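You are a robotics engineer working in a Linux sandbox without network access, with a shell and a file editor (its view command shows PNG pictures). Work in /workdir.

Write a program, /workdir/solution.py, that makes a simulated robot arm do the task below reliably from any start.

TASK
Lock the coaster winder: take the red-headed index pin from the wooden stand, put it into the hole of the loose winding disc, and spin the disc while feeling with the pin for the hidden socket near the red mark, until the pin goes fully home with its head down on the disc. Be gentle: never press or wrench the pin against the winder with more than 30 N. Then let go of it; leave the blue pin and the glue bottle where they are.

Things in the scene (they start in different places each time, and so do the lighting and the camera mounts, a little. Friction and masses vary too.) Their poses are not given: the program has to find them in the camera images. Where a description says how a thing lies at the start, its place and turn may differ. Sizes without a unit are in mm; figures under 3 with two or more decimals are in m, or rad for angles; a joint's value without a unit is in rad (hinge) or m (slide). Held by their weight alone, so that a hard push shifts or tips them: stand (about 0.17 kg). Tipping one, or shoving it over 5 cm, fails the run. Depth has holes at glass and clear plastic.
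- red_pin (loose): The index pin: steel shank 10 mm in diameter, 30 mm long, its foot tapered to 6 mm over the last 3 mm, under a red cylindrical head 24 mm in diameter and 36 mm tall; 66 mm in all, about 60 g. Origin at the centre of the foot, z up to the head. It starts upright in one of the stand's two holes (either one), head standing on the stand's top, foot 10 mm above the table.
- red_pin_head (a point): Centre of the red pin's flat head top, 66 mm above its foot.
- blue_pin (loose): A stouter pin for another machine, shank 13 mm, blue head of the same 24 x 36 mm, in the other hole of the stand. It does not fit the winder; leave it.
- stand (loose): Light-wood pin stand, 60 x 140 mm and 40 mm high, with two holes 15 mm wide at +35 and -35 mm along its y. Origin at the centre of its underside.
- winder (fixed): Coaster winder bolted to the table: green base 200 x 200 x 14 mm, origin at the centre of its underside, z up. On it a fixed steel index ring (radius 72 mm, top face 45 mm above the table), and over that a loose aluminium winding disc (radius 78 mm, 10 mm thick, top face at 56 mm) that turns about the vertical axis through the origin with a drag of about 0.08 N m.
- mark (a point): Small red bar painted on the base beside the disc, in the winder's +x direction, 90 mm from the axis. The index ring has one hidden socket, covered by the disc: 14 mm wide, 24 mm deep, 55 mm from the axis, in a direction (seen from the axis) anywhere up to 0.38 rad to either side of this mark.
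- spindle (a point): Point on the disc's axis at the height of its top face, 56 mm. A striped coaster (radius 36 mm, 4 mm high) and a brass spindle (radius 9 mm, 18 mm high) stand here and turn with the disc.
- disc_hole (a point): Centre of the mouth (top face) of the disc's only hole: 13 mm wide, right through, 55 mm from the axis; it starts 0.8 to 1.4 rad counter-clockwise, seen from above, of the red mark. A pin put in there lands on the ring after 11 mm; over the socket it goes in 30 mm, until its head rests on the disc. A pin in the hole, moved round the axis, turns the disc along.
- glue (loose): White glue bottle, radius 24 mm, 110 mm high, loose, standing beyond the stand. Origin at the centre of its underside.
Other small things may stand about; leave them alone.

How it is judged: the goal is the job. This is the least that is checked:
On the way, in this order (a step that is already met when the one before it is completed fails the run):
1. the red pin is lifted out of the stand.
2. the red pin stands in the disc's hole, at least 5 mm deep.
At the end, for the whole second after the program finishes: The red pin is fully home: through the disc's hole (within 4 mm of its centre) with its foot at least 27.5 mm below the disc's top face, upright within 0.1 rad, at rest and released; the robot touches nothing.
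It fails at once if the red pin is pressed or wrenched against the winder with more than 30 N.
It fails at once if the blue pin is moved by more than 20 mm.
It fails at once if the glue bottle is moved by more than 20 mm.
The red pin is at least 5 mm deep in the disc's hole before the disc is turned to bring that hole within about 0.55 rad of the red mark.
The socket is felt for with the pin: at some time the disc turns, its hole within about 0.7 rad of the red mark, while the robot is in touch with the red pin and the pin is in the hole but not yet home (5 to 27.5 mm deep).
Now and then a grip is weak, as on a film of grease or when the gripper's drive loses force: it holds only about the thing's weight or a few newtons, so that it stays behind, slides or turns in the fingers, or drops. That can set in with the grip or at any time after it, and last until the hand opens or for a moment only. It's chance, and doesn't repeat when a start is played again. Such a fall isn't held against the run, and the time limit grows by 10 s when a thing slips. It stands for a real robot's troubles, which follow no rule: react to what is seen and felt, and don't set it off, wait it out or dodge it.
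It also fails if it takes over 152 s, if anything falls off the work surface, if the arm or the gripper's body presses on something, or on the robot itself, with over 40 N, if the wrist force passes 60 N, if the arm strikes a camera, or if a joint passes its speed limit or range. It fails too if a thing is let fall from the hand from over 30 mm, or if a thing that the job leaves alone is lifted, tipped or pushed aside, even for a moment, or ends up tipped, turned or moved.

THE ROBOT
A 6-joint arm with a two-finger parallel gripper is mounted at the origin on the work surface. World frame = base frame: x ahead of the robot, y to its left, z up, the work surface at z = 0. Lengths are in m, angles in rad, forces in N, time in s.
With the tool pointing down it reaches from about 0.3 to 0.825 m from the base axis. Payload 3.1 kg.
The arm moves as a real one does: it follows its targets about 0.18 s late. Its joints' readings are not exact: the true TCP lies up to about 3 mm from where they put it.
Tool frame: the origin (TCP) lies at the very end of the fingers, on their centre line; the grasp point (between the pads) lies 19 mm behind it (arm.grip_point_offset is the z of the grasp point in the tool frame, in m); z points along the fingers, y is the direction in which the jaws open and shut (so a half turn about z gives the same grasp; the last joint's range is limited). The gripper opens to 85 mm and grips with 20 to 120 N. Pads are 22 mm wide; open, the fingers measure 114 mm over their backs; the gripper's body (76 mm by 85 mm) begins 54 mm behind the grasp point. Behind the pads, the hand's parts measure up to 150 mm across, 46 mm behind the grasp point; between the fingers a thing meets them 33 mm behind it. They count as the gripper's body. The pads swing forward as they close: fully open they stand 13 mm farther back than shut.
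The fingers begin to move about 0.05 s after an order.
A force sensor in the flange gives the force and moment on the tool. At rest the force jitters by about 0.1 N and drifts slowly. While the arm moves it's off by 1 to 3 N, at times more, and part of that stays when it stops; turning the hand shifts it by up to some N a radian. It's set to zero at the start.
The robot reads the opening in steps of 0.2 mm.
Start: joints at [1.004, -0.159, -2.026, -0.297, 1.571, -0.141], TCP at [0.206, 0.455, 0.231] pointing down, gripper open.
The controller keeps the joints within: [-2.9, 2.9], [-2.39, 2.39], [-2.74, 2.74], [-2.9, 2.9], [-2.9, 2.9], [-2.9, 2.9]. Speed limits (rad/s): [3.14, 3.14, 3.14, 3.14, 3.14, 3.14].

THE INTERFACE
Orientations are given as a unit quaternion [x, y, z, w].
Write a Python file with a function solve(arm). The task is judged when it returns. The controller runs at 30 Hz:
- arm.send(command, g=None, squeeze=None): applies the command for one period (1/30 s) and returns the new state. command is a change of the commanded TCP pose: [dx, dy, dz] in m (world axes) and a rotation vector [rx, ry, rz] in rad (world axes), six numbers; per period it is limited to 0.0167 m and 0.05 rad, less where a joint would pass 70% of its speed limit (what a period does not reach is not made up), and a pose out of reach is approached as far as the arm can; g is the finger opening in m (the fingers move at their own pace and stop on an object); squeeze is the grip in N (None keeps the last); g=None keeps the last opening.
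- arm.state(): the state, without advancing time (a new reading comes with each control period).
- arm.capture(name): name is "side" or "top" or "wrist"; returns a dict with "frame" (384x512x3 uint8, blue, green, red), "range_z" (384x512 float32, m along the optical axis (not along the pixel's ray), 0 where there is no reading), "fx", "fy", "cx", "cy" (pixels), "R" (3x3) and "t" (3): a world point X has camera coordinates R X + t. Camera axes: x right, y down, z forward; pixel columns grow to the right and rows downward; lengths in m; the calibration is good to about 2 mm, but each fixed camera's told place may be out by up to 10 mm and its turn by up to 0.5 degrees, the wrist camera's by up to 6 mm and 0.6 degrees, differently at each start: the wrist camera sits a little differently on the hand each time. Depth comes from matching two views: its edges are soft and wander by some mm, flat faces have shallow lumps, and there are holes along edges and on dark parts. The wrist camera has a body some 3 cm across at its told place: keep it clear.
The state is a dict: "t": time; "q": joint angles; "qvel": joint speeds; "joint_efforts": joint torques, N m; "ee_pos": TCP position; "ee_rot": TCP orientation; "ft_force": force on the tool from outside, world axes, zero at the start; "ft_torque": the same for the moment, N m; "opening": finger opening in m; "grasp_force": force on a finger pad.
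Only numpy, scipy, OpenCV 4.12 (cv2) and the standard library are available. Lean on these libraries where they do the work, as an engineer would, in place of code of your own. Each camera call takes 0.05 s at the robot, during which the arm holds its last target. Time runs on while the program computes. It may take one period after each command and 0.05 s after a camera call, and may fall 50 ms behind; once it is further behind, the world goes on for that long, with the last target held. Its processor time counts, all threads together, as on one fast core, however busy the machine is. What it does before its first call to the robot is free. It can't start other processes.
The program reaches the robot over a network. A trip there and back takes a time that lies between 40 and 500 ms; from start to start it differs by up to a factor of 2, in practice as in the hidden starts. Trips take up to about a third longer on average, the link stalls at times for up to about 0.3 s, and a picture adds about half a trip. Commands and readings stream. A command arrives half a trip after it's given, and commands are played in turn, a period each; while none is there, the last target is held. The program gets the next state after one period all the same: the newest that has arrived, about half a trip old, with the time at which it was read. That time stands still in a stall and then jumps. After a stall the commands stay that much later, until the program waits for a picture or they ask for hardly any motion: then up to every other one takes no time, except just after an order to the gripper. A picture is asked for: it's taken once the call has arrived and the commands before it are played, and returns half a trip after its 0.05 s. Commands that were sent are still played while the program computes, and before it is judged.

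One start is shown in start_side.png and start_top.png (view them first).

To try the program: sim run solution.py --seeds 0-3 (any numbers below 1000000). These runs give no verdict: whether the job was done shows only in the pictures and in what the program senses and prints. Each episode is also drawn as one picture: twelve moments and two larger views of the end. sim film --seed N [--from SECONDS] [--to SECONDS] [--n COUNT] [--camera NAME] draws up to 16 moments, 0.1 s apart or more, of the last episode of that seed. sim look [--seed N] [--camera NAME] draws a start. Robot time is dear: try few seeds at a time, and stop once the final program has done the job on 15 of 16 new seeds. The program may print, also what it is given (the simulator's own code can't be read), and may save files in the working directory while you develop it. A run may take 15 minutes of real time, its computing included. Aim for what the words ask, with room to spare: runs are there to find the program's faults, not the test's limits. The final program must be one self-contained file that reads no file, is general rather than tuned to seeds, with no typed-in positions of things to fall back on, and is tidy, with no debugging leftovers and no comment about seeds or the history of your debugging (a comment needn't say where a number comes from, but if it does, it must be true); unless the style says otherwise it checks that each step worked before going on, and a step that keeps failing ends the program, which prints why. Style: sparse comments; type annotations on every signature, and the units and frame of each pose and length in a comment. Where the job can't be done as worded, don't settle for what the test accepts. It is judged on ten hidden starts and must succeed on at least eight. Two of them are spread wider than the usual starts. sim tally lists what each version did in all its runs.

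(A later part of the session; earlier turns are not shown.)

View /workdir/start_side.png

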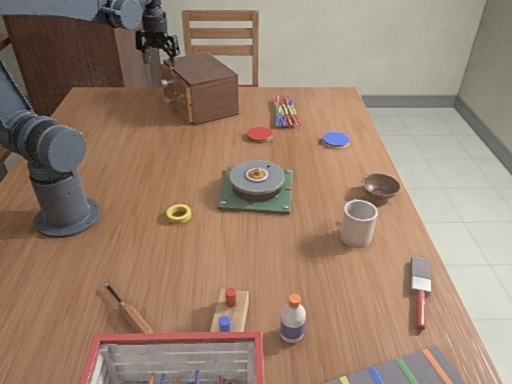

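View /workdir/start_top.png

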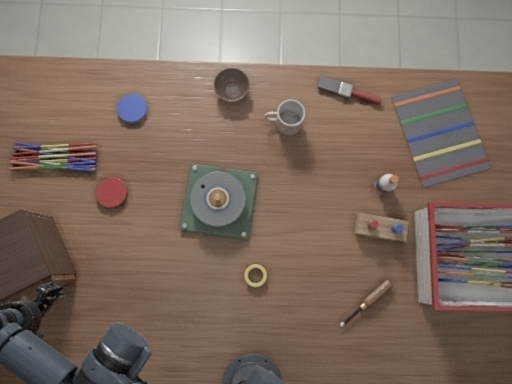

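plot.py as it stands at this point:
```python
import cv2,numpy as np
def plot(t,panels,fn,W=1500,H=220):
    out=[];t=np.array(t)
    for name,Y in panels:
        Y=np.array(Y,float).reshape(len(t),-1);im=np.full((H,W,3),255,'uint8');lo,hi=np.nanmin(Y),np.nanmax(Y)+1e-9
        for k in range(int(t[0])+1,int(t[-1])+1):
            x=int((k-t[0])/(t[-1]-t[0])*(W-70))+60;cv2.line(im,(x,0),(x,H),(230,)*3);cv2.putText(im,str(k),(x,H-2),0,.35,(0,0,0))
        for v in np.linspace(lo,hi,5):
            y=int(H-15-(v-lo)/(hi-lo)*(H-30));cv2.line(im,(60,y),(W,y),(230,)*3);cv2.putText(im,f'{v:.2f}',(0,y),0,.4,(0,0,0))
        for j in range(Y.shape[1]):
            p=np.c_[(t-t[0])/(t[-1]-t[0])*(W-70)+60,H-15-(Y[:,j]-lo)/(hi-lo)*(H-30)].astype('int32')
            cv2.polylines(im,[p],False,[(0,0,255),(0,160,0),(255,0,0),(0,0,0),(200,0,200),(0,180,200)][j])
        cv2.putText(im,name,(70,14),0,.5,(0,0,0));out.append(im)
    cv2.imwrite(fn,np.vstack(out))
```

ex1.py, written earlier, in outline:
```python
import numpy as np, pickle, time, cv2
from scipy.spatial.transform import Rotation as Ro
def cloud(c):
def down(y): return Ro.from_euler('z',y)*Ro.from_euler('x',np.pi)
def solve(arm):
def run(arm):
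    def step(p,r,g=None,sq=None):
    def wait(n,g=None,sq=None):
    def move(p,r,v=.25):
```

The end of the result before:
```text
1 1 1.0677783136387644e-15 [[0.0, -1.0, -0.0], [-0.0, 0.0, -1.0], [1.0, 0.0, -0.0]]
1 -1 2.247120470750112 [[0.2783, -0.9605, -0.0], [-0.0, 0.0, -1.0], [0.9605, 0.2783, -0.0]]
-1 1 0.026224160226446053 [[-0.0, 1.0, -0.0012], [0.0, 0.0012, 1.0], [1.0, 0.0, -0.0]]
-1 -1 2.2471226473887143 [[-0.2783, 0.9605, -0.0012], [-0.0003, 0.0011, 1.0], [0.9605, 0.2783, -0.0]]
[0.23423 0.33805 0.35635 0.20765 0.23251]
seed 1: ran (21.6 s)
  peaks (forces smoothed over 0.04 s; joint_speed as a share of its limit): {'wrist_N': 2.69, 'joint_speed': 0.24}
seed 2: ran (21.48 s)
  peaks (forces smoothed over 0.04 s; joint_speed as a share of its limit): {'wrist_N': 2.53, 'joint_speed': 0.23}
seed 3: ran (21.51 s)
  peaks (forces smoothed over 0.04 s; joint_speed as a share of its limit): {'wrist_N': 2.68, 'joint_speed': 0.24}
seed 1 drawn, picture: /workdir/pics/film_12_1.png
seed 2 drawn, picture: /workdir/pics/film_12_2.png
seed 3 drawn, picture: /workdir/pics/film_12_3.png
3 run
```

```bash
cd /workdir; cat > k3.py <<'E'
import pickle,numpy as np,glob
from scipy.spatial.transform import Rotation as Ro
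from plot import plot
import cv2
C=Ro.from_matrix([[0,-1,0],[0,0,-1],[1,0,0]])
def fk(q):
    a=q[1];b=a-q[2];d=b+q[3]
    R=Ro.from_euler('ZYZ',[q[0],d,q[4]])*C*Ro.from_euler('z',q[5])
    L=np.array([.33805,.35635,.20765]);r=L@np.sin([a,b,d]);z=.23423+L@np.cos([a,b,d])
    return Ro.from_euler('z',q[0]).apply([r,.07029,z])+.23251*R.as_matrix()[:,2],R
def ik(p,R,q):
    q=q.copy()
    for i in range(4):
        p0,R0=fk(q);J=np.array([np.r_[fk(q+1e-5*e)[0]-p0,(fk(q+1e-5*e)[1]*R0.inv()).as_rotvec()]/1e-5 for e in np.eye(6)]).T
        q+=np.linalg.solve(J,np.r_[p-p0,(R*R0.inv()).as_rotvec()])
    return q
print(fk(np.array([1.004, -0.159, -2.026, -0.297, 1.571, -0.141]))[0])
ims=[]
for f in sorted(glob.glob('d/f*')):
    log=pickle.load(open(f,'rb'));t=np.array([l[2]['t'] for l in log]);q=np.array([l[2]['q'] for l in log]);T=np.array([l[2]['joint_efforts'] for l in log])
    print(f,fk(q[0])[0]-log[0][2]['ee_pos'])
    P=np.array([l[0] for l in log]);still=np.r_[False,np.abs(np.diff(P,axis=0)).sum(1)==0]
    ends=[i for i in range(len(log)) if still[i] and (i==len(log)-1 or not still[i+1])]
    for i in ends:
        qc=ik(log[i][0],Ro.from_quat(log[i][1]),q[i]);print(((qc-q[i])*1e3).round(2),np.sign(q[i]-q[i-40]).astype(int),((q[i]-q[i-6])*1e3).round(1),T[i].round(1))
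    e=np.array([l[2]['ee_pos'] for l in log])
    plot(t,[('z',np.c_[P[:,2],e[:,2]])],'b.png');ims.append(cv2.imread('b.png'))
cv2.imwrite('b.png',np.vstack(ims))
E
python3 k3.py
```

View /workdir/b.png

```text
[0.20651969 0.45548147 0.23165584]
d/f1799217842.206.pkl [-1.38777878e-16 -1.11022302e-16  5.55111512e-17]
[ 0.67  4.86 -0.74  7.77  0.66  0.01] [-1 -1  1  1 -1 -1] [-0.6 -0.   0.  -0.  -0.6 -0. ] [ -4.1 -23.3  28.1  -1.8  -0.8   0.1]
[-3.    6.59  1.78  8.7   0.88 -4.05] [-1  1  1 -1  1  1] [-0.   0.   0.  -0.   0.1  0. ] [ -2.  -10.4  27.   -7.3   0.8   0.9]
[-2.73  6.89  2.43  9.19 -0.2  -3.89] [ 1  1 -1 -1  1 -1] [ 0.  0. -0.  0. -0. -0.] [  4.  -11.5  10.6  -7.2   0.8  -0.9]
[-3.83  6.16  1.08  8.18  1.83 -4.22] [-1 -1  1  1 -1  1] [-0. -0.  0.  0.  0.  0.] [ -4.  -27.5  27.6  -1.7  -0.8   0.8]
[-2.72  6.88  2.42  9.19 -0.2  -3.9 ] [ 1  1 -1 -1  1 -1] [ 0.  0. -0.  0. -0.  0.] [  4.  -11.4  10.7  -7.2   0.8  -0.9]
[-1.62  5.17  1.82  9.85  2.87 -3.85] [ 1  1  1  1 -1  1] [ 0.   0.   0.2  0.1 -0.3  0.1] [  3.2 -17.4  27.3  -1.7  -0.8   0.9]
[-3.19  4.71  1.2   9.54  3.66 -3.91] [ 1 -1  1  1 -1 -1] [-0.  -0.1  0.1  0.  -0.6 -0. ] [  3.7 -38.6  27.9  -1.7  -0.7   0.9]
d/f1799217842.252.pkl [-5.55111512e-17 -1.11022302e-16  2.77555756e-17]
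[ 0.99  4.86 -0.76  7.8   0.65  0.01] [-1 -1  1  1 -1  1] [-0.4 -0.   0.   0.   0.   0. ] [ -4.  -23.4  28.1  -1.7  -0.8   0. ]
[-3.27  6.59  1.77  8.69  0.83 -4.05] [-1  1  1 -1  1  1] [-0.  0.  0. -0.  0.  0.] [ -4.  -10.4  27.   -7.3   0.8   0.9]
[-2.71  6.87  2.43  9.19 -0.2  -3.91] [ 1  1 -1 -1  1 -1] [ 0.  0. -0.  0. -0.  0.] [  4.  -11.4  10.7  -7.3   0.9  -0.9]
[-3.82  6.17  1.08  8.19  1.83 -4.21] [-1 -1  1  1 -1  1] [-0. -0.  0. -0. -0. -0.] [ -4.  -27.5  27.6  -1.7  -0.8   0.9]
[-2.7   6.88  2.41  9.2  -0.2  -3.89] [ 1  1 -1 -1  1 -1] [-0.  0. -0.  0. -0. -0.] [  4.  -11.4  10.6  -7.3   0.9  -0.9]
[-1.37  5.15  1.8   9.83  2.98 -3.88] [ 1  1  1  1 -1  1] [-0.1  0.   0.1  0.1 -0.3  0. ] [  4.4 -17.4  27.4  -1.7  -0.8   0.9]
[-3.18  4.72  1.19  9.54  3.58 -3.91] [ 1 -1  1  1 -1  1] [-0. -0.  0.  0. -0. -0.] [  3.8 -38.6  27.9  -1.7  -0.3   0.9]
d/f1799217842.428.pkl [ 5.55111512e-17  0.00000000e+00 -8.32667268e-17]
[ 0.69  4.87 -0.74  7.77  0.69  0.  ] [-1 -1  1  1 -1  1] [-0.6 -0.  -0.   0.  -0.   0. ] [ -3.9 -23.3  28.1  -1.7  -0.8   0. ]
[-3.28  6.59  1.77  8.69  0.85 -4.05] [-1  1  1 -1  1  1] [-0.  0.  0.  0.  0. -0.] [ -4.  -10.4  27.   -7.3   0.8   0.9]
[-2.73  6.87  2.41  9.19 -0.19 -3.91] [ 1  1 -1 -1  1 -1] [ 0.  0.  0.  0. -0.  0.] [  4.  -11.5  10.7  -7.2   0.8  -0.9]
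[-3.84  6.16  1.08  8.18  1.85 -4.22] [-1 -1  1  1 -1  1] [ 0. -0.  0.  0. -0. -0.] [ -4.  -27.5  27.6  -1.7  -0.8   0.9]
[-2.72  6.87  2.41  9.21 -0.19 -3.91] [ 1  1 -1 -1  1 -1] [-0.  0.  0. -0.  0.  0.] [  4.  -11.5  10.6  -7.2   0.8  -0.9]
[-1.66  5.16  1.82  9.86  2.84 -3.87] [ 1  1  1  1 -1  1] [ 0.   0.1  0.3  0.2 -0.5  0.1] [  3.1 -17.4  27.5  -1.7  -0.8   0.9]
[-3.21  4.72  1.17  9.54  3.66 -3.91] [ 1 -1  1  1 -1 -1] [ 0.  -0.1  0.1 -0.  -0.6 -0. ] [  3.7 -38.6  27.9  -1.7  -0.7   0.9]
```

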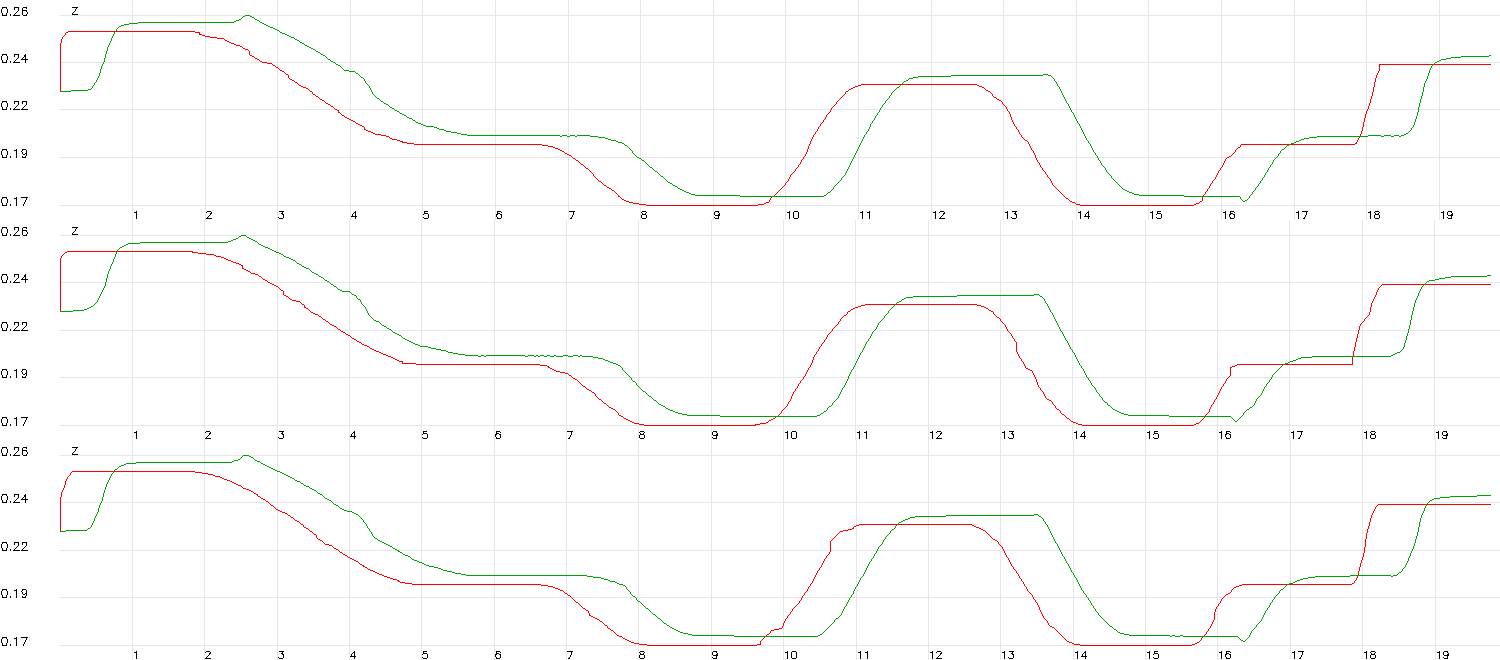

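```bash
cd /workdir; cp d/e.pkl d/e0.pkl; cat > v4.py <<'E'
import pickle,cv2,numpy as np
from ex1 import cloud
log,caps=pickle.load(open('d/e0.pkl','rb'))
rows=[]
for k,(u,v) in(('p2',(286,260)),('p5',(296,300)),('h1',(296,300)),('w1',(230,190))):
    c=caps[k];f=c['frame'];z=c['range_z'];sl=np.s_[v-80:v+80,u-64:u+64]
    g=f.astype(float);red=(g[...,2]-g[...,1]-1.0*np.abs(g[...,1]-g[...,0]))/(g[...,2]+10)
    zz=z[sl];lo=np.percentile(zz[zz>0],2)
    d=cv2.applyColorMap(np.clip((zz-lo)/.09*255,0,255).astype('uint8'),cv2.COLORMAP_JET);d[zz==0]=0
    rows.append(cv2.resize(np.vstack([f[sl],cv2.applyColorMap(np.clip(red[sl]*255/.8,0,255).astype('uint8'),cv2.COLORMAP_JET),d]),None,fx=3,fy=3,interpolation=cv2.INTER_NEAREST))
cv2.imwrite('a.png',np.hstack(rows))
for k in('w0','w1','w2','p1','p2','h0'):
    P=cloud(caps[k]).reshape(-1,3);
    for h in(0,.014,.056):
        Q=P[np.abs(P[:,2]-h)<.007]
        if len(Q)<4000:continue
        c0=caps[k]['s']['ee_pos']*[1,1,0]
        for i in range(4):
            A=np.c_[Q[:,:2]-c0[:2],np.ones(len(Q))];x=np.linalg.lstsq(A,Q[:,2],rcond=None)[0];r=Q[:,2]-A@x;sd=r.std();Q=Q[np.abs(r)<2*sd]
        print(k,h,(x*1e3).round(2),round(sd*1e3,2),len(Q))
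E
python3 v4.py
```

View /workdir/a.png

```text
w0 0 [-5.49  4.23  1.46] 0.6 109387
w0 0.014 [-8.67  8.91 15.63] 0.78 21099
w0 0.056 [-5.75  4.93 57.54] 0.77 23814
w1 0 [-5.52  4.2   1.37] 0.55 79593
w1 0.014 [-5.7   4.08 15.37] 0.62 26640
w1 0.056 [-5.79  4.49 57.42] 0.66 42679
w2 0 [-12.01  -6.99   1.37] 0.55 80236
w2 0.014 [-12.15  -7.17  15.37] 0.61 26637
w2 0.056 [-12.31  -7.2   57.44] 0.68 42546
p1 0 [-7.93  6.9   1.49] 0.56 140735
p2 0 [-8.06  6.99  1.41] 0.52 125550
h0 0 [-6.04  4.48  1.42] 0.55 86025
h0 0.014 [-6.24  4.63 15.42] 0.63 22438
h0 0.056 [-8.93  2.43 57.78] 0.97 33488
```

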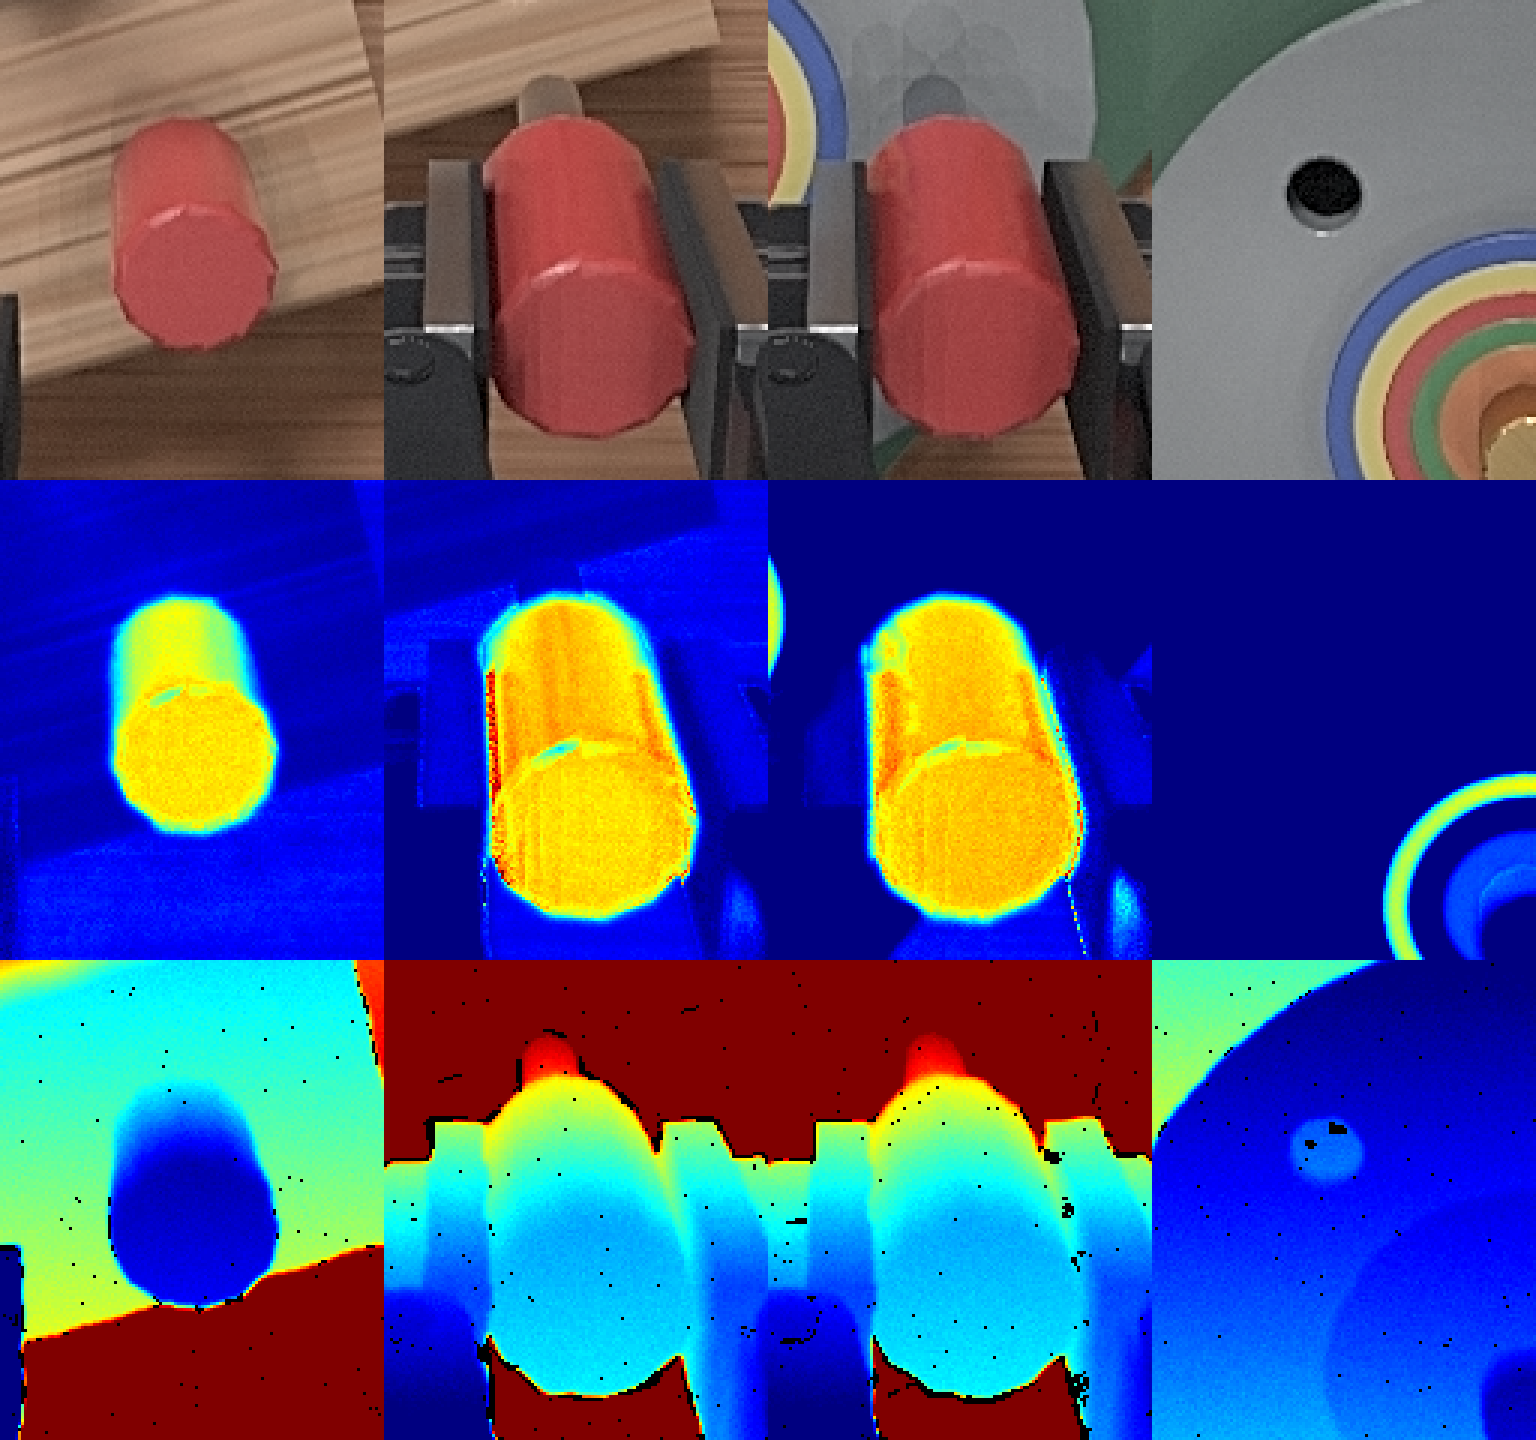

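```bash
cd /workdir; cat > solution.py <<'E'
"""Lock the coaster winder with the red index pin.

Lengths are in m, angles in rad, forces in N and times in s. Poses are in the
world (base) frame unless a comment says otherwise.
"""
from __future__ import annotations

from collections import deque
from dataclasses import dataclass
from typing import Any

import cv2
import numpy as np
from scipy.optimize import least_squares
from scipy.spatial.transform import Rotation

Array = np.ndarray
UP = np.array([0.0, 0.0, 1.0])
PERIOD = 1 / 30  # s

# Pin, m
HEAD_RADIUS = 0.012
HEAD_LENGTH = 0.036
FOOT_TO_CENTRE = 0.048  # from the foot to the centre of the head
# Heights above the table, m
STAND_TOP = 0.040
BASE_TOP = 0.014
RING_TOP = 0.045
DISC_TOP = 0.056
HOME_FOOT = 0.026
# Distances from the winder's axis, m
DISC_RADIUS = 0.078
TRACK_RADIUS = 0.055
MARK_RADIUS = 0.090
SEARCH_SPAN = 0.38 + 0.10  # rad either side of the mark, with a margin

VIEW_HEIGHT = 0.14  # m, world z of the TCP for close pictures
GRIP_REACH = 0.009  # m, from the head's centre to the TCP, towards the foot
OPEN = 0.048  # m between the pads
SQUEEZE = 50.0  # N
FEEL_FORCE = 7.0  # N on the ring while searching
TRIES = 5


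class Failure(Exception):
    """The job cannot go on."""


class Setback(Exception):
    """A step did not work; it can be tried again from a new grip."""


def unit(v: Array) -> Array:
    return v / np.linalg.norm(v)


def heading(v: Array) -> float:
    return float(np.arctan2(v[1], v[0]))


def direction(angle: float) -> Array:
    return np.array([np.cos(angle), np.sin(angle), 0.0])


def wrap(angle: float, period: float = 2 * np.pi) -> float:
    return (angle + period / 2) % period - period / 2


def at_height(point: Array, z: float) -> Array:
    return np.array([point[0], point[1], z])


def gap(points: Array, point: Array) -> Array:
    """Horizontal distance, m."""
    return np.linalg.norm(points[..., :2] - point[:2], axis=-1)


def dead_band(value: Array, width: float) -> Array:
    return value - np.clip(value, -width, width)


def pointing_down(yaw: float) -> Rotation:
    """Tool orientation with the fingers down and the tool's x at this heading."""
    return Rotation.from_euler("ZX", [yaw, np.pi])


def turn_between(a: Array, b: Array) -> Rotation:
    return Rotation.align_vectors([b], [a])[0]


@dataclass
class Pin:
    centre: Array  # centre of the head, m; world frame, or tool frame for a held pin
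    axis: Array  # unit vector from foot to head, same frame

    @property
    def foot(self) -> Array:
        return self.centre - FOOT_TO_CENTRE * self.axis

    @property
    def tilt(self) -> float:
        return float(np.arccos(np.clip(self.axis[2], -1, 1)))

    def to_world(self, pos: Array, rot: Rotation) -> Pin:
        return Pin(pos + rot.apply(self.centre), rot.apply(self.axis))

    def to_tool(self, pos: Array, rot: Rotation) -> Pin:
        return Pin(rot.inv().apply(self.centre - pos), rot.inv().apply(self.axis))


@dataclass
class Winder:
    centre: Array  # on the axis at the disc's top face, world, m
    mark: float  # heading of the red mark from the axis, rad

    def angle(self, point: Array) -> float:
        """Counter-clockwise from the mark, rad."""
        return wrap(heading(point - self.centre) - self.mark)

    def track(self, angle: float, z: float) -> Array:
        """World point on the hole's circle, m."""
        return at_height(self.centre + TRACK_RADIUS * direction(self.mark + angle), z)

    def holds(self, pin: Pin) -> bool:
        on_track = abs(gap(pin.foot, self.centre) - TRACK_RADIUS) < 0.007
        return bool(on_track and pin.foot[2] < DISC_TOP - 0.004 and pin.tilt < 0.5)


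# ---------------------------------------------------------------- seeing


class View:
    """A picture with a world point (m, NaN without a reading) for each pixel."""

    def __init__(self, shot: dict[str, Any], shift: Array) -> None:
        """shift: correction of the camera's told place, world, m."""
        self.image = shot["frame"].astype(np.float32)
        self.rot = np.asarray(shot["R"])
        self.origin = shift - self.rot.T @ shot["t"]  # world, m
        self.focal = np.array([shot["fx"], shot["fy"]])
        self.principal = np.array([shot["cx"], shot["cy"]])
        depth = np.where(shot["range_z"] > 0, shot["range_z"], np.nan)
        rows, cols = np.indices(depth.shape)
        self.points = self.origin + self.rays(np.dstack([cols, rows])) * depth[..., None]

    def rays(self, pixels: Array) -> Array:
        xy = (pixels - self.principal) / self.focal
        return np.concatenate([xy, np.ones_like(xy[..., :1])], axis=-1) @ self.rot

    def on_plane(self, pixels: Array, z: float) -> Array:
        rays = self.rays(pixels)
        return self.origin + rays * (z - self.origin[2]) / rays[..., 2:]

    def colours_at(self, points: Array) -> Array:
        """Colours at a 2-D grid of world points (m), NaN outside the picture."""
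        local = (points - self.origin) @ self.rot.T
        pixels = (local[..., :2] / local[..., 2:] * self.focal + self.principal).astype(np.float32)
        return cv2.remap(self.image, pixels, None, cv2.INTER_LINEAR, borderValue=(np.nan,) * 3)

    def redness(self) -> Array:
        blue, green, red = cv2.split(self.image)
        return (red - green - np.abs(green - blue)) / (red + 10)

    def level(self) -> None:
        """Shift the view so that the table lies at z = 0."""
        table = self.points[::4, ::4].reshape(-1, 3)
        for band in (0.025, 0.008, 0.004):
            table = table[np.abs(table[:, 2]) < band]
            offset = np.median(table[:, 2]) * UP
            table = table - offset
            self.points -= offset
            self.origin = self.origin - offset


def blobs(mask: Array, least: int) -> list[Array]:
    """Connected regions of at least this many pixels, the largest first."""
    _, labels, stats, _ = cv2.connectedComponentsWithStats(mask.astype(np.uint8))
    areas = stats[:, cv2.CC_STAT_AREA]
    return [labels == i for i in np.argsort(-areas) if i > 0 and areas[i] >= least]


def pixels_of(mask: Array) -> Array:
    return np.argwhere(mask)[:, ::-1]


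def survey_table(view: View) -> tuple[Array, Array, float]:
    """Rough disc centre and red head (world, m) and the heading of the stand's x."""
    z = view.points[..., 2]
    blue, _, red = cv2.split(view.image)
    discs, stands = [], []
    for blob in blobs((z > 0.028) & (z < 0.095), 300):
        outline = (view.points[blob][:, :2] * 1000).astype(np.float32)  # mm
        centre, size, degrees = cv2.minAreaRect(outline)
        sides = np.sort(size) / 1000
        height = np.median(z[blob])
        misfit = np.abs(sides - 2 * DISC_RADIUS).max() + abs(height - DISC_TOP)
        if misfit < 0.03:
            discs.append((misfit, at_height(np.array(centre) / 1000, DISC_TOP)))
        misfit = np.abs(sides - [0.060, 0.140]).max() + abs(height - STAND_TOP)
        head = blob & (z > STAND_TOP + 0.022) & (red > 1.25 * blue)
        if misfit < 0.03 and head.sum() > 10:
            yaw = np.radians(degrees) + (np.pi / 2 if size[0] > size[1] else 0)
            stands.append((misfit, np.median(view.points[head], axis=0), yaw))
    if not discs or not stands:
        raise Setback("the top camera does not show the winder and the red pin in its stand")
    _, disc = min(discs, key=lambda item: item[0])
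    _, head, yaw = min(stands, key=lambda item: item[0])
    return disc, head, yaw


def find_disc(view: View, guess: Array) -> Array:
    """Centre of the disc's top face, from its rim (world, m)."""
    z = view.points[..., 2]
    face = (gap(view.points, guess) < 0.11) & (np.abs(z - DISC_TOP) < 0.012)
    regions = blobs(face, 5000)
    if not regions:
        raise Setback("the disc is not in view")
    points = view.points[regions[0]]
    centre = np.r_[cv2.minEnclosingCircle(points[::7, :2].astype(np.float32))[0], 0.0]
    annulus = points[np.abs(gap(points, centre) - 0.058) < 0.014] - centre
    plane = np.linalg.lstsq(np.c_[annulus[:, :2], np.ones(len(annulus))], annulus[:, 2], rcond=None)[0]

    spokes = np.array([direction(a) for a in np.linspace(0, 2 * np.pi, 120, endpoint=False)])
    radii = DISC_RADIUS + np.linspace(-0.008, 0.008, 65)
    grid = spokes[:, None] * radii[:, None]
    grid[..., 2] = grid[..., :2] @ plane[:2] + plane[2]
    colours = view.colours_at(centre + grid)
    change = np.linalg.norm(colours[:, 4:] - colours[:, :-4], axis=-1)
    seen = np.isfinite(change).all(axis=1)
    rim = centre + spokes[seen] * radii[2 + change[seen].argmax(axis=1), None]
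    fit = least_squares(lambda c: (gap(rim, c) - DISC_RADIUS) * 1000, centre[:2], loss="cauchy", f_scale=0.5)
    if (np.abs(fit.fun) < 1.2).sum() < 50:
        raise Setback("the disc's rim is not clear")
    return at_height(fit.x, plane[2])


def find_mark(view: View, centre: Array) -> Array:
    """World points (m) of the red mark; none if it is hidden."""
    on_base = np.abs(view.points[..., 2] - centre[2] + DISC_TOP - BASE_TOP) < 0.008
    near = np.abs(gap(view.points, centre) - MARK_RADIUS) < 0.012
    regions = blobs((view.redness() > 0.25) & on_base & near, 15)
    return view.points[regions[0]] if regions else np.empty((0, 3))


def find_hole(view: View, centre: Array) -> Array:
    """Centre of the mouth of the disc's hole (world, m)."""
    annulus = np.abs(gap(view.points, centre) - TRACK_RADIUS) < 0.012
    annulus &= np.abs(view.points[..., 2] - DISC_TOP) < 0.006
    if annulus.sum() < 500:
        raise Setback("the disc is not in view")
    grey = view.image.mean(axis=2)
    top = float(np.median(view.points[annulus][:, 2]))
    for blob in blobs(grey < 0.35 * np.median(grey[annulus]), 60):
        # The floor that shows through the hole is centred on the hole's axis at half its depth.
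        floor = view.on_plane(pixels_of(blob), top - 0.005)
        hole = floor.mean(axis=0)
        if abs(gap(hole, centre) - TRACK_RADIUS) < 0.005 and 0.004 < gap(floor, hole).max() < 0.009:
            return at_height(hole, top)
    raise Setback("the disc's hole is not in view")


def head_distance(points: Array, pin: Pin) -> Array:
    """Signed distance of world points from the surface of the pin's head, m."""
    offset = points - pin.centre
    along = offset @ pin.axis
    radial = np.sqrt(np.maximum((offset**2).sum(axis=-1) - along**2, 0)) - HEAD_RADIUS
    axial = np.abs(along) - HEAD_LENGTH / 2
    return np.hypot(np.maximum(radial, 0), np.maximum(axial, 0)) + np.minimum(np.maximum(radial, axial), 0)


def fit_head(view: View, blob: Array, axis: Array) -> tuple[float, Pin]:
    """Fit the head to a region's depth and outline; returns the mean misfit (m) and the pin."""
    surface = view.points[cv2.erode(blob.astype(np.uint8), np.ones((5, 5), np.uint8)) > 0]
    surface = surface[np.isfinite(surface[:, 0])]
    if len(surface) < 20:
        return np.inf, Pin(view.origin, axis)
    surface = surface[:: len(surface) // 200 + 1]
    outline = max(cv2.findContours(blob.astype(np.uint8), cv2.RETR_EXTERNAL, cv2.CHAIN_APPROX_NONE)[0], key=len)
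    rays = view.rays(outline[:: len(outline) // 70 + 1, 0])
    rays /= np.linalg.norm(rays, axis=1, keepdims=True)
    middle = np.median(surface, axis=0)
    start = middle + 0.008 * unit(middle - view.origin)
    reach = np.linalg.norm(start - view.origin) + np.linspace(-0.026, 0.026, 53)
    grazing = view.origin + rays[:, None] * reach[:, None]
    frame = turn_between(UP, axis).as_matrix()

    def pose(x: Array) -> Pin:
        return Pin(start + x[:3] / 1000, frame @ unit(np.r_[x[3:] / 20, 1.0]))

    def misfit(x: Array) -> Array:
        pin = pose(x)
        return 1000 * np.r_[head_distance(surface, pin), head_distance(grazing, pin).min(axis=1) + 0.0003]

    fit = least_squares(misfit, np.zeros(5), loss="soft_l1", f_scale=0.5, ftol=1e-3, max_nfev=25)
    return float(np.abs(fit.fun).mean() / 1000), pose(fit.x)


def find_pin(view: View, expected: Pin, radius: float) -> Pin | None:
    """The red pin in a close view, if its head is within radius (m) of the expected one."""
    elsewhere = np.linalg.norm(view.points - expected.centre, axis=-1) > radius + 0.025
    red = ((view.redness() > 0.27) & ~elsewhere).astype(np.uint8)
    red = cv2.morphologyEx(red, cv2.MORPH_OPEN, np.ones((3, 3), np.uint8))
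    for blob in blobs(red, 400)[:3]:
        misfit, pin = fit_head(view, blob, expected.axis)
        if misfit < 0.001:
            return pin
    return None


# ---------------------------------------------------------------- moving


class Robot:
    """Absolute poses and calibrated pictures on top of the delayed arm."""

    def __init__(self, arm: Any) -> None:
        self.arm = arm
        self.state = arm.state()
        self.held: Pin | None = None  # tool frame, m
        self.camera_shift = np.zeros(3)  # correction of the wrist camera's place, tool frame, m
        self.forces = deque([self.state["ft_force"]], maxlen=8)
        self.zero = np.zeros(3)
        self.delays: deque[float] = deque(maxlen=5)
        self.adopt()
        self.hold(0.3)
        self.mount = Rotation.from_matrix(self.capture("wrist")["R"]) * self.measured()[1]  # tool to camera

    @property
    def time(self) -> float:
        return self.state["t"]

    @property
    def delay(self) -> float:
        """From a command to its reading, s; a camera call takes about as long."""
        return float(np.clip(np.median(self.delays), 0.4, 1.2))

    @property
    def force(self) -> Array:
        """On the tool since the last tare, world axes, N."""
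        return np.mean(list(self.forces)[-3:], axis=0) - self.zero

    def tare(self) -> None:
        self.zero = np.mean(self.forces, axis=0)

    def measured(self) -> tuple[Array, Rotation]:
        return np.array(self.state["ee_pos"]), Rotation.from_quat(self.state["ee_rot"])

    def adopt(self) -> None:
        """Take the resting arm's pose as the commanded one, which cancels its offset."""
        self.pos, self.rot = self.measured()  # commanded TCP pose, world, m

    def step(self, pos: Array, rot: Rotation, opening: float | None = None) -> None:
        command = np.r_[pos - self.pos, (rot * self.rot.inv()).as_rotvec()]
        self.state = self.arm.send(command, opening, SQUEEZE)
        self.pos, self.rot = pos, rot
        self.forces.append(self.state["ft_force"])
        if self.held is not None and self.state["opening"] < 0.016:
            self.held = None
            raise Setback("the pin has left the fingers")

    def hold(self, seconds: float) -> None:
        for _ in range(round(seconds / PERIOD)):
            self.step(self.pos, self.rot)

    def settle(self) -> None:
        """Wait until the readings show the arm at rest at its last target."""
        earliest = self.time + self.delay + 0.1
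        anchor = self.state
        while self.time < earliest + 1.5:
            self.hold(PERIOD)
            if np.linalg.norm(self.state["ee_pos"] - anchor["ee_pos"]) > 0.0002:
                anchor = self.state
            elif self.time > max(earliest, anchor["t"] + 0.2):
                return

    def move(self, pos: Array, rot: Rotation, speed: float = 0.2) -> None:
        """Smooth straight move to a TCP pose (world, m) at a mean speed in m/s."""
        start, start_rot = self.pos, self.rot
        turn = (rot * start_rot.inv()).as_rotvec()
        distance = np.linalg.norm(pos - start)
        seconds = max(distance / speed, np.linalg.norm(turn) / 0.8, 2 * np.sqrt(distance), 0.3)
        for phase in np.linspace(0, np.pi, int(seconds / PERIOD) + 2)[1:]:
            share = (1 - np.cos(phase)) / 2
            self.step(start + share * (pos - start), Rotation.from_rotvec(share * turn) * start_rot)

    def fingers(self, opening: float) -> None:
        self.held = None
        self.step(self.pos, self.rot, opening)

    def capture(self, name: str) -> dict[str, Any]:
        before = self.time
        shot = self.arm.capture(name)
        self.state = self.arm.state()
        self.delays.append(self.time - before)
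        return shot

    def overview(self, name: str) -> View:
        view = View(self.capture(name), np.zeros(3))
        view.level()
        return view

    def look(self) -> View:
        """A wrist picture once the arm has come to rest."""
        self.hold(0.8)
        shot = self.capture("wrist")
        return View(shot, self.measured()[1].apply(self.camera_shift))

    def pin(self) -> Pin:
        """The held pin by the joint readings (world, m)."""
        return self.held.to_world(*self.measured())

    def see_held(self, view: View) -> Pin:
        """Measure where the pin sits in the fingers; returns it in the world frame."""
        pin = find_pin(view, self.pin(), 0.025)
        if pin is None:
            raise Setback("the pin does not show between the fingers")
        self.held = pin.to_tool(*self.measured())
        return pin

    def upright(self) -> Rotation:
        """The tool orientation nearest the present one that stands the held pin upright."""
        return turn_between(self.rot.apply(self.held.axis), UP) * self.rot

    def move_foot(self, foot: Array, rot: Rotation, speed: float = 0.2) -> None:
        self.move(foot - rot.apply(self.held.foot), rot, speed)

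    def press(self, floor: float, limit: float, comply: bool) -> bool:
        """Lower the pin's foot to world z = floor (m); True if limit (N) is met first.

        The command never leads the reading by more than a few mm, which bounds the
        force whatever the delay. With comply, the hand yields to sideways forces.
        """
        deadline = self.time + 12
        while self.time < deadline:
            force, foot = self.force, self.pin().foot
            if force[2] > limit:
                return True
            if foot[2] < floor:
                return False
            lead = self.state["ee_pos"][2] - self.pos[2]
            velocity = np.zeros(3)
            velocity[2] = -np.clip((0.0042 - lead) * 6, 0, 0.005)
            if comply:
                velocity[:2] = np.clip(0.00015 * dead_band(force[:2], 2.0), -0.0015, 0.0015)
            self.step(self.pos + velocity * PERIOD, self.rot)
        raise Setback("the pin neither goes down nor meets anything")


# ---------------------------------------------------------------- the job


def measure_winder(robot: Robot, guess: Array) -> Winder:
    """See the winder with the hand turned two ways, which also locates the camera on the hand."""
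    above = at_height(guess, VIEW_HEIGHT)
    robot.move(at_height(guess, max(robot.pos[2], VIEW_HEIGHT)), pointing_down(heading(guess) + 0.9), 0.25)
    centres, turns, marks = [], [], []
    for yaw in (0.9, -0.7):
        robot.move(above, pointing_down(heading(guess) + yaw))
        view = robot.look()
        robot.adopt()
        centres.append(find_disc(view, guess))
        turns.append(robot.rot.as_matrix())
        marks.append(find_mark(view, centres[-1]) - centres[-1])
    mark = max(marks, key=len)
    if len(mark) == 0:
        raise Setback("the red mark is not in view")
    sideways = np.linalg.solve((turns[0] - turns[1])[:2, :2], (centres[1] - centres[0])[:2])
    shift = np.r_[sideways, np.mean(centres, axis=0)[2] - DISC_TOP]  # tool frame, m
    robot.camera_shift += shift
    return Winder(centres[1] + turns[1] @ shift, heading(mark.mean(axis=0)))


def grip(robot: Robot, pin: Pin) -> None:
    """Close the fingers on the pin that is between them (world pose, m)."""
    robot.fingers(0.0)
    robot.hold(0.5)
    robot.settle()
    if abs(robot.state["opening"] - 2 * HEAD_RADIUS) > 0.005:
        raise Setback("the fingers did not close on the pin's head")
    robot.held = pin.to_tool(*robot.measured())


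def take_from_stand(robot: Robot, head: Array, yaw: float) -> None:
    """Lift the pin whose head is near this world point (m) out of the stand."""
    rot = pointing_down(heading(head) + wrap(yaw - heading(head), np.pi))
    robot.fingers(OPEN)
    robot.move(at_height(head, VIEW_HEIGHT), rot)
    pin = find_pin(robot.look(), Pin(at_height(head, STAND_TOP + HEAD_LENGTH / 2), UP), 0.025)
    if pin is None or pin.tilt > 0.15:
        raise Setback("the red pin is not standing in the stand")
    robot.adopt()
    pin = Pin(pin.centre, UP)
    robot.move(at_height(pin.centre, 0.095), rot)
    robot.move(pin.centre - GRIP_REACH * UP, rot, 0.05)
    robot.hold(0.5)
    grip(robot, pin)
    robot.move(robot.pos + 0.018 * UP, rot, 0.04)
    if robot.see_held(robot.look()).centre[2] < pin.centre[2] + 0.015:
        raise Setback("the pin stays behind in the stand")


def clearance(table: View, start: Array, end: Array) -> float:
    """World z (m) of the tallest thing near the straight way between two world points."""
    points = table.points[::2, ::2].reshape(-1, 3)
    points = points[points[:, 2] > 0.03]
    way = (end - start)[:2]
    share = np.clip((points[:, :2] - start[:2]) @ way / max(way @ way, 1e-6), 0, 1)
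    near = np.linalg.norm(points[:, :2] - start[:2] - share[:, None] * way, axis=1) < 0.06
    return float(points[near, 2].max(initial=0.0))


def put_in_disc(robot: Robot, winder: Winder, table: View, hole: Array) -> None:
    """Carry the held pin to the disc's hole (world, m) and lower its foot into it."""
    foot = robot.held.to_world(robot.pos, robot.rot).foot
    hover = DISC_TOP + 0.045
    height = max(hover, clearance(table, foot, hole) + 0.015)
    robot.move_foot(at_height(foot, height), robot.rot, 0.12)
    rot = robot.upright()
    robot.move_foot(at_height(hole, height), rot)
    if height > hover:
        robot.move_foot(at_height(hole, hover), rot)
    view = robot.look()
    robot.adopt()
    robot.see_held(view)
    hole = find_hole(view, winder.centre)
    winder.centre += (gap(hole, winder.centre) - TRACK_RADIUS) * direction(heading(hole - winder.centre))
    rot = robot.upright()
    robot.move_foot(hole + 0.010 * UP, rot, 0.05)
    robot.settle()
    robot.adopt()
    robot.tare()
    robot.move_foot(hole + 0.004 * UP, rot, 0.02)
    robot.press(RING_TOP + 0.005, 5.0, comply=False)
    if robot.pin().foot[2] > DISC_TOP - 0.004:
        raise Setback("the pin missed the disc's hole")


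def sweep(robot: Robot, winder: Winder, end: float) -> bool:
    """Turn the disc to this angle from the mark (rad), feeling; True where the pin sinks."""
    foot = robot.pin().foot
    start = angle = winder.angle(foot)
    sense = np.sign(end - start)
    offset = robot.pos - winder.track(angle, 0.0)  # from the track to the commanded TCP, world, m
    slow = 0.003 / robot.delay  # m/s: a late stop still ends over the socket
    heights = deque([foot[2]] * 90, maxlen=90)
    ring = foot[2]
    deadline = robot.time + 45
    while robot.time < deadline:
        before = robot.time
        robot.step(winder.track(angle, 0.0) + offset, robot.rot)
        foot, force = robot.pin().foot, robot.force
        reached = winder.angle(foot)
        heights.append(foot[2])
        if foot[2] < np.median(heights) - 0.0008 or foot[2] < ring - 0.002:
            middle = reached + sense * 0.0028 / TRACK_RADIUS
            if sense * (middle - angle) > 0:
                robot.move(winder.track(middle, 0.0) + offset, robot.rot)
            return True
        if sense * (reached - end) > 0:
            return False
        if np.linalg.norm(force) > 24:
            raise Setback("the pin drags too hard")
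        outward = direction(winder.mark + reached)
        radial = 0.4 * (TRACK_RADIUS - gap(foot, winder.centre)) + 0.0002 * dead_band(force @ outward, 2.0)
        offset += PERIOD * (radial * outward + 0.00013 * (force[2] - FEEL_FORCE) * UP)
        searching = abs(angle) < SEARCH_SPAN
        if robot.time > before and (force[2] > 2.5 or not searching):
            angle += sense * (slow if searching else 0.008) * PERIOD / TRACK_RADIUS
    raise Setback("the disc does not turn")


def feel_home(robot: Robot, winder: Winder) -> None:
    """With the held pin in the disc's hole, find the socket and push the pin home."""
    if robot.press(RING_TOP - 0.004, 3.0, comply=True):
        robot.settle()
        if not any(sweep(robot, winder, end) for end in (-SEARCH_SPAN, SEARCH_SPAN)):
            raise Setback("no socket was felt")
    robot.press(RING_TOP - 0.005, 14.0, comply=True)
    if robot.see_held(robot.look()).foot[2] > RING_TOP - 0.004:
        raise Setback("the pin slides in the fingers instead of sinking")
    robot.press(HOME_FOOT - 0.002, 4.0, comply=True)


def let_go(robot: Robot) -> None:
    robot.move(robot.pos + 0.001 * UP, robot.rot)
    robot.fingers(OPEN)
    robot.hold(0.6)
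    robot.move(at_height(robot.pos, VIEW_HEIGHT), robot.rot, 0.1)


def lock_winder(robot: Robot) -> None:
    table = robot.overview("top")
    disc, head, stand_yaw = survey_table(table)
    winder = measure_winder(robot, disc)
    take_from_stand(robot, head, stand_yaw)
    put_in_disc(robot, winder, table, winder.hole)
    feel_home(robot, winder)
    expected = robot.pin()
    let_go(robot)
    pin = find_pin(robot.look(), expected, 0.03)
    print("end", pin.foot, pin.tilt, winder.angle(pin.foot))


def solve(arm: Any) -> None:
    robot = Robot(arm)
    try:
        lock_winder(robot)
    except (Failure, Setback) as why:
        print(f"Stopped at {robot.time:.0f} s: {why}")
E
python3 - <<'E'
s=open('solution.py').read()
s=s.replace("""    mark: float  # heading of the red mark from the axis, rad
""","""    mark: float  # heading of the red mark from the axis, rad
    hole: Array  # where the hole's mouth was last seen, world, m
""")
s=s.replace("""    robot.camera_shift += shift
    return Winder(centres[1] + turns[1] @ shift, heading(mark.mean(axis=0)))""","""    hole = find_hole(view, centres[1])
    robot.camera_shift += shift
    return Winder(centres[1] + turns[1] @ shift, heading(mark.mean(axis=0)), hole + turns[1] @ shift)""")
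open('solution.py','w').write(s)
E
cat > rec.py <<'E'

# ---- development recorder
import pickle as _pk, sys as _sys
_solve=solve;_R={'log':[],'caps':[],'ev':[]};_rb=[]
def _fmt(x):
    if isinstance(x,Pin): return f'Pin(c={(x.centre*1e3).round(1)} a={x.axis.round(3)} foot={(x.foot*1e3).round(1)})'
    if isinstance(x,Winder): return f'W({(x.centre*1e3).round(1)} mark={x.mark:.3f} hole={(x.hole*1e3).round(1)} r={gap(x.hole,x.centre)*1e3:.1f} a={x.angle(x.hole):.2f}) shift={(_rb[0].camera_shift*1e3).round(1)} delay={_rb[0].delay:.2f}'
    if isinstance(x,np.ndarray): return str((x*1e3).round(1))
    if isinstance(x,(tuple,list)): return ' '.join(_fmt(y) for y in x[:4])
    if isinstance(x,float): return f'{x:.5f}'
    return str(x)[:60]
def _wrap(o,n):
    f=o[n] if isinstance(o,dict) else getattr(o,n)
    def g(*a,**k):
        try: r=f(*a,**k)
        except Setback as e:
            print(f'{_rb[0].time:.1f} {n} !! {e}');raise
        b=_rb[0];x=''
        if n in('press','sweep') and b.held: x=f' foot={(b.pin().foot*1e3).round(1)} F={b.force.round(1)}'
        if n=='sweep': x+=f' ang={a[1].angle(b.pin().foot):.3f}'
        if n=='see_held': r0=r;x=' held '+_fmt(b.held)+f' gf={b.state["grasp_force"]:.0f}'
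        print(f'{b.time:.1f} {n} {_fmt(r)}{x}');return r
    if isinstance(o,dict):o[n]=g
    else:setattr(o,n,g)
for _n in 'fit_head_ find_hole measure_winder sweep find_pin_ grip locate_pin plan_lying'.split():
    if _n in globals():_wrap(globals(),_n)
for _n in('press','see_held'):_wrap(Robot,_n)
_i=Robot.__init__
def _init(self,arm): _rb.append(self);_i(self,arm)
Robot.__init__=_init
class _A:
    def __init__(s,a):s.a=a
    def state(s):return s.a.state()
    def send(s,c,g=None,q=None):
        r=s.a.send(c,g,q);b=_rb[0];_R['log'].append((b.pos+c[:3],b.zero,r,None if b.held is None else b.held.foot));return r
    def capture(s,n):
        c=s.a.capture(n);_R['caps'].append((n,c,s.a.state(),_rb[0].camera_shift.copy()));return c
def solve(arm):
    try:_solve(_A(arm))
    finally:
        t=[c for c in _R['caps'] if c[0]=='top'][0][1]['t'];n=f'{abs(t[0])*1e6:05.0f}'
        print('rec',n);_pk.dump(_R,open(f'd/r{n}.pkl','wb'))
E
cat > t1.py <<'E'
import pickle,time,numpy as np
from solution import *
log,caps=pickle.load(open('d/e0.pkl','rb'))
np.set_printoptions(precision=4,suppress=True)
v=View(caps['top'],np.zeros(3));v.level();d,h,y=survey_table(v);print(d,h,y)
for k in('w0','w1','w2','h0','h1'):
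    v=View(caps[k],np.zeros(3));t=time.time()
    try:
        c=find_disc(v,d);m=find_mark(v,c);print(k,c,len(m),heading(m.mean(0)-c),time.time()-t);hh=find_hole(v,c);print('  ',hh,gap(hh,c))
    except Setback as e:print(k,e)
for k in('p1','p2','p3','p4','p5','h0','h1','h2'):
    v=View(caps[k],np.zeros(3));s=caps[k]['s'];t=time.time()
    p=find_pin(v,Pin(at_height(h,.058) if k<'p5' and k[0]=='p' else s['ee_pos']+.01*UP,UP),.025);print(k,p,p and p.to_tool(s['ee_pos'],Rotation.from_quat(s['ee_rot'])).foot,time.time()-t)
E
python3 t1.py
```

```text
[0.5551 0.2102 0.056 ] [ 0.532  -0.1579  0.0718] 0.3186642353694437
w0 [0.5411 0.2033 0.0574] 227 -0.588241304105366 0.019609451293945312
   [0.5827 0.2389 0.0575] 0.054726325161721996
w1 [0.5415 0.2031 0.0574] 450 -0.5885651765543163 0.0216982364654541
   [0.5831 0.2387 0.0574] 0.054675331582831846
w2 [0.545  0.2013 0.0575] 0 nan 0.023444652557373047
   [0.5876 0.2357 0.0575] 0.05477535259822154
h0 [0.5414 0.2028 0.0577] 361 -0.5901471081443916 0.022841215133666992
   [0.5829 0.2396 0.0577] 0.05547007622492886
h1 [0.5416 0.2025 0.0578] 501 -0.588911282714943 0.023073196411132812
   [0.583  0.2398 0.0576] 0.055740827668565605
p1 Pin(centre=array([ 0.5234, -0.162 ,  0.0596]), axis=array([ 0.0419, -0.0116,  0.9991])) [-0.0107  0.0036  0.1483] 0.02818751335144043
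p2 Pin(centre=array([ 0.5237, -0.1626,  0.0594]), axis=array([ 0.0281, -0.0005,  0.9996])) [-0.0039  0.0011  0.078 ] 0.020064353942871094
p3 Pin(centre=array([ 0.5241, -0.1626,  0.0593]), axis=array([ 0.0159, -0.0023,  0.9999])) [-0.0031  0.0013  0.0353] 0.020112276077270508
p4 Pin(centre=array([ 0.5242, -0.1633,  0.0593]), axis=array([ 0.0145, -0.0025,  0.9999])) [-0.0033  0.002   0.0356] 0.01776432991027832
p5 Pin(centre=array([ 0.5241, -0.1635,  0.1521]), axis=array([ 0.0239, -0.0085,  0.9997])) [-0.0036  0.0017  0.0356] 0.01919841766357422
h0 Pin(centre=array([0.5528, 0.153 , 0.152 ]), axis=array([ 0.0285, -0.0099,  0.9995])) [-0.0039  0.0018  0.0356] 0.022347450256347656
h1 Pin(centre=array([0.5514, 0.1526, 0.1134]), axis=array([ 0.0192, -0.0017,  0.9998])) [-0.0043  0.0026  0.0366] 0.018290281295776367
h2 Pin(centre=array([0.5542, 0.1531, 0.1051]), axis=array([ 0.0157, -0.0046,  0.9999])) [-0.0035  0.0021  0.0355] 0.01877737045288086
/workdir/t1.py:9: RuntimeWarning: Mean of empty slice.
  c=find_disc(v,d);m=find_mark(v,c);print(k,c,len(m),heading(m.mean(0)-c),time.time()-t);hh=find_hole(v,c);print('  ',hh,gap(hh,c))
numpy/_core/_methods.py:136: RuntimeWarning: invalid value encountered in divide
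  ret = um.true_divide(
```

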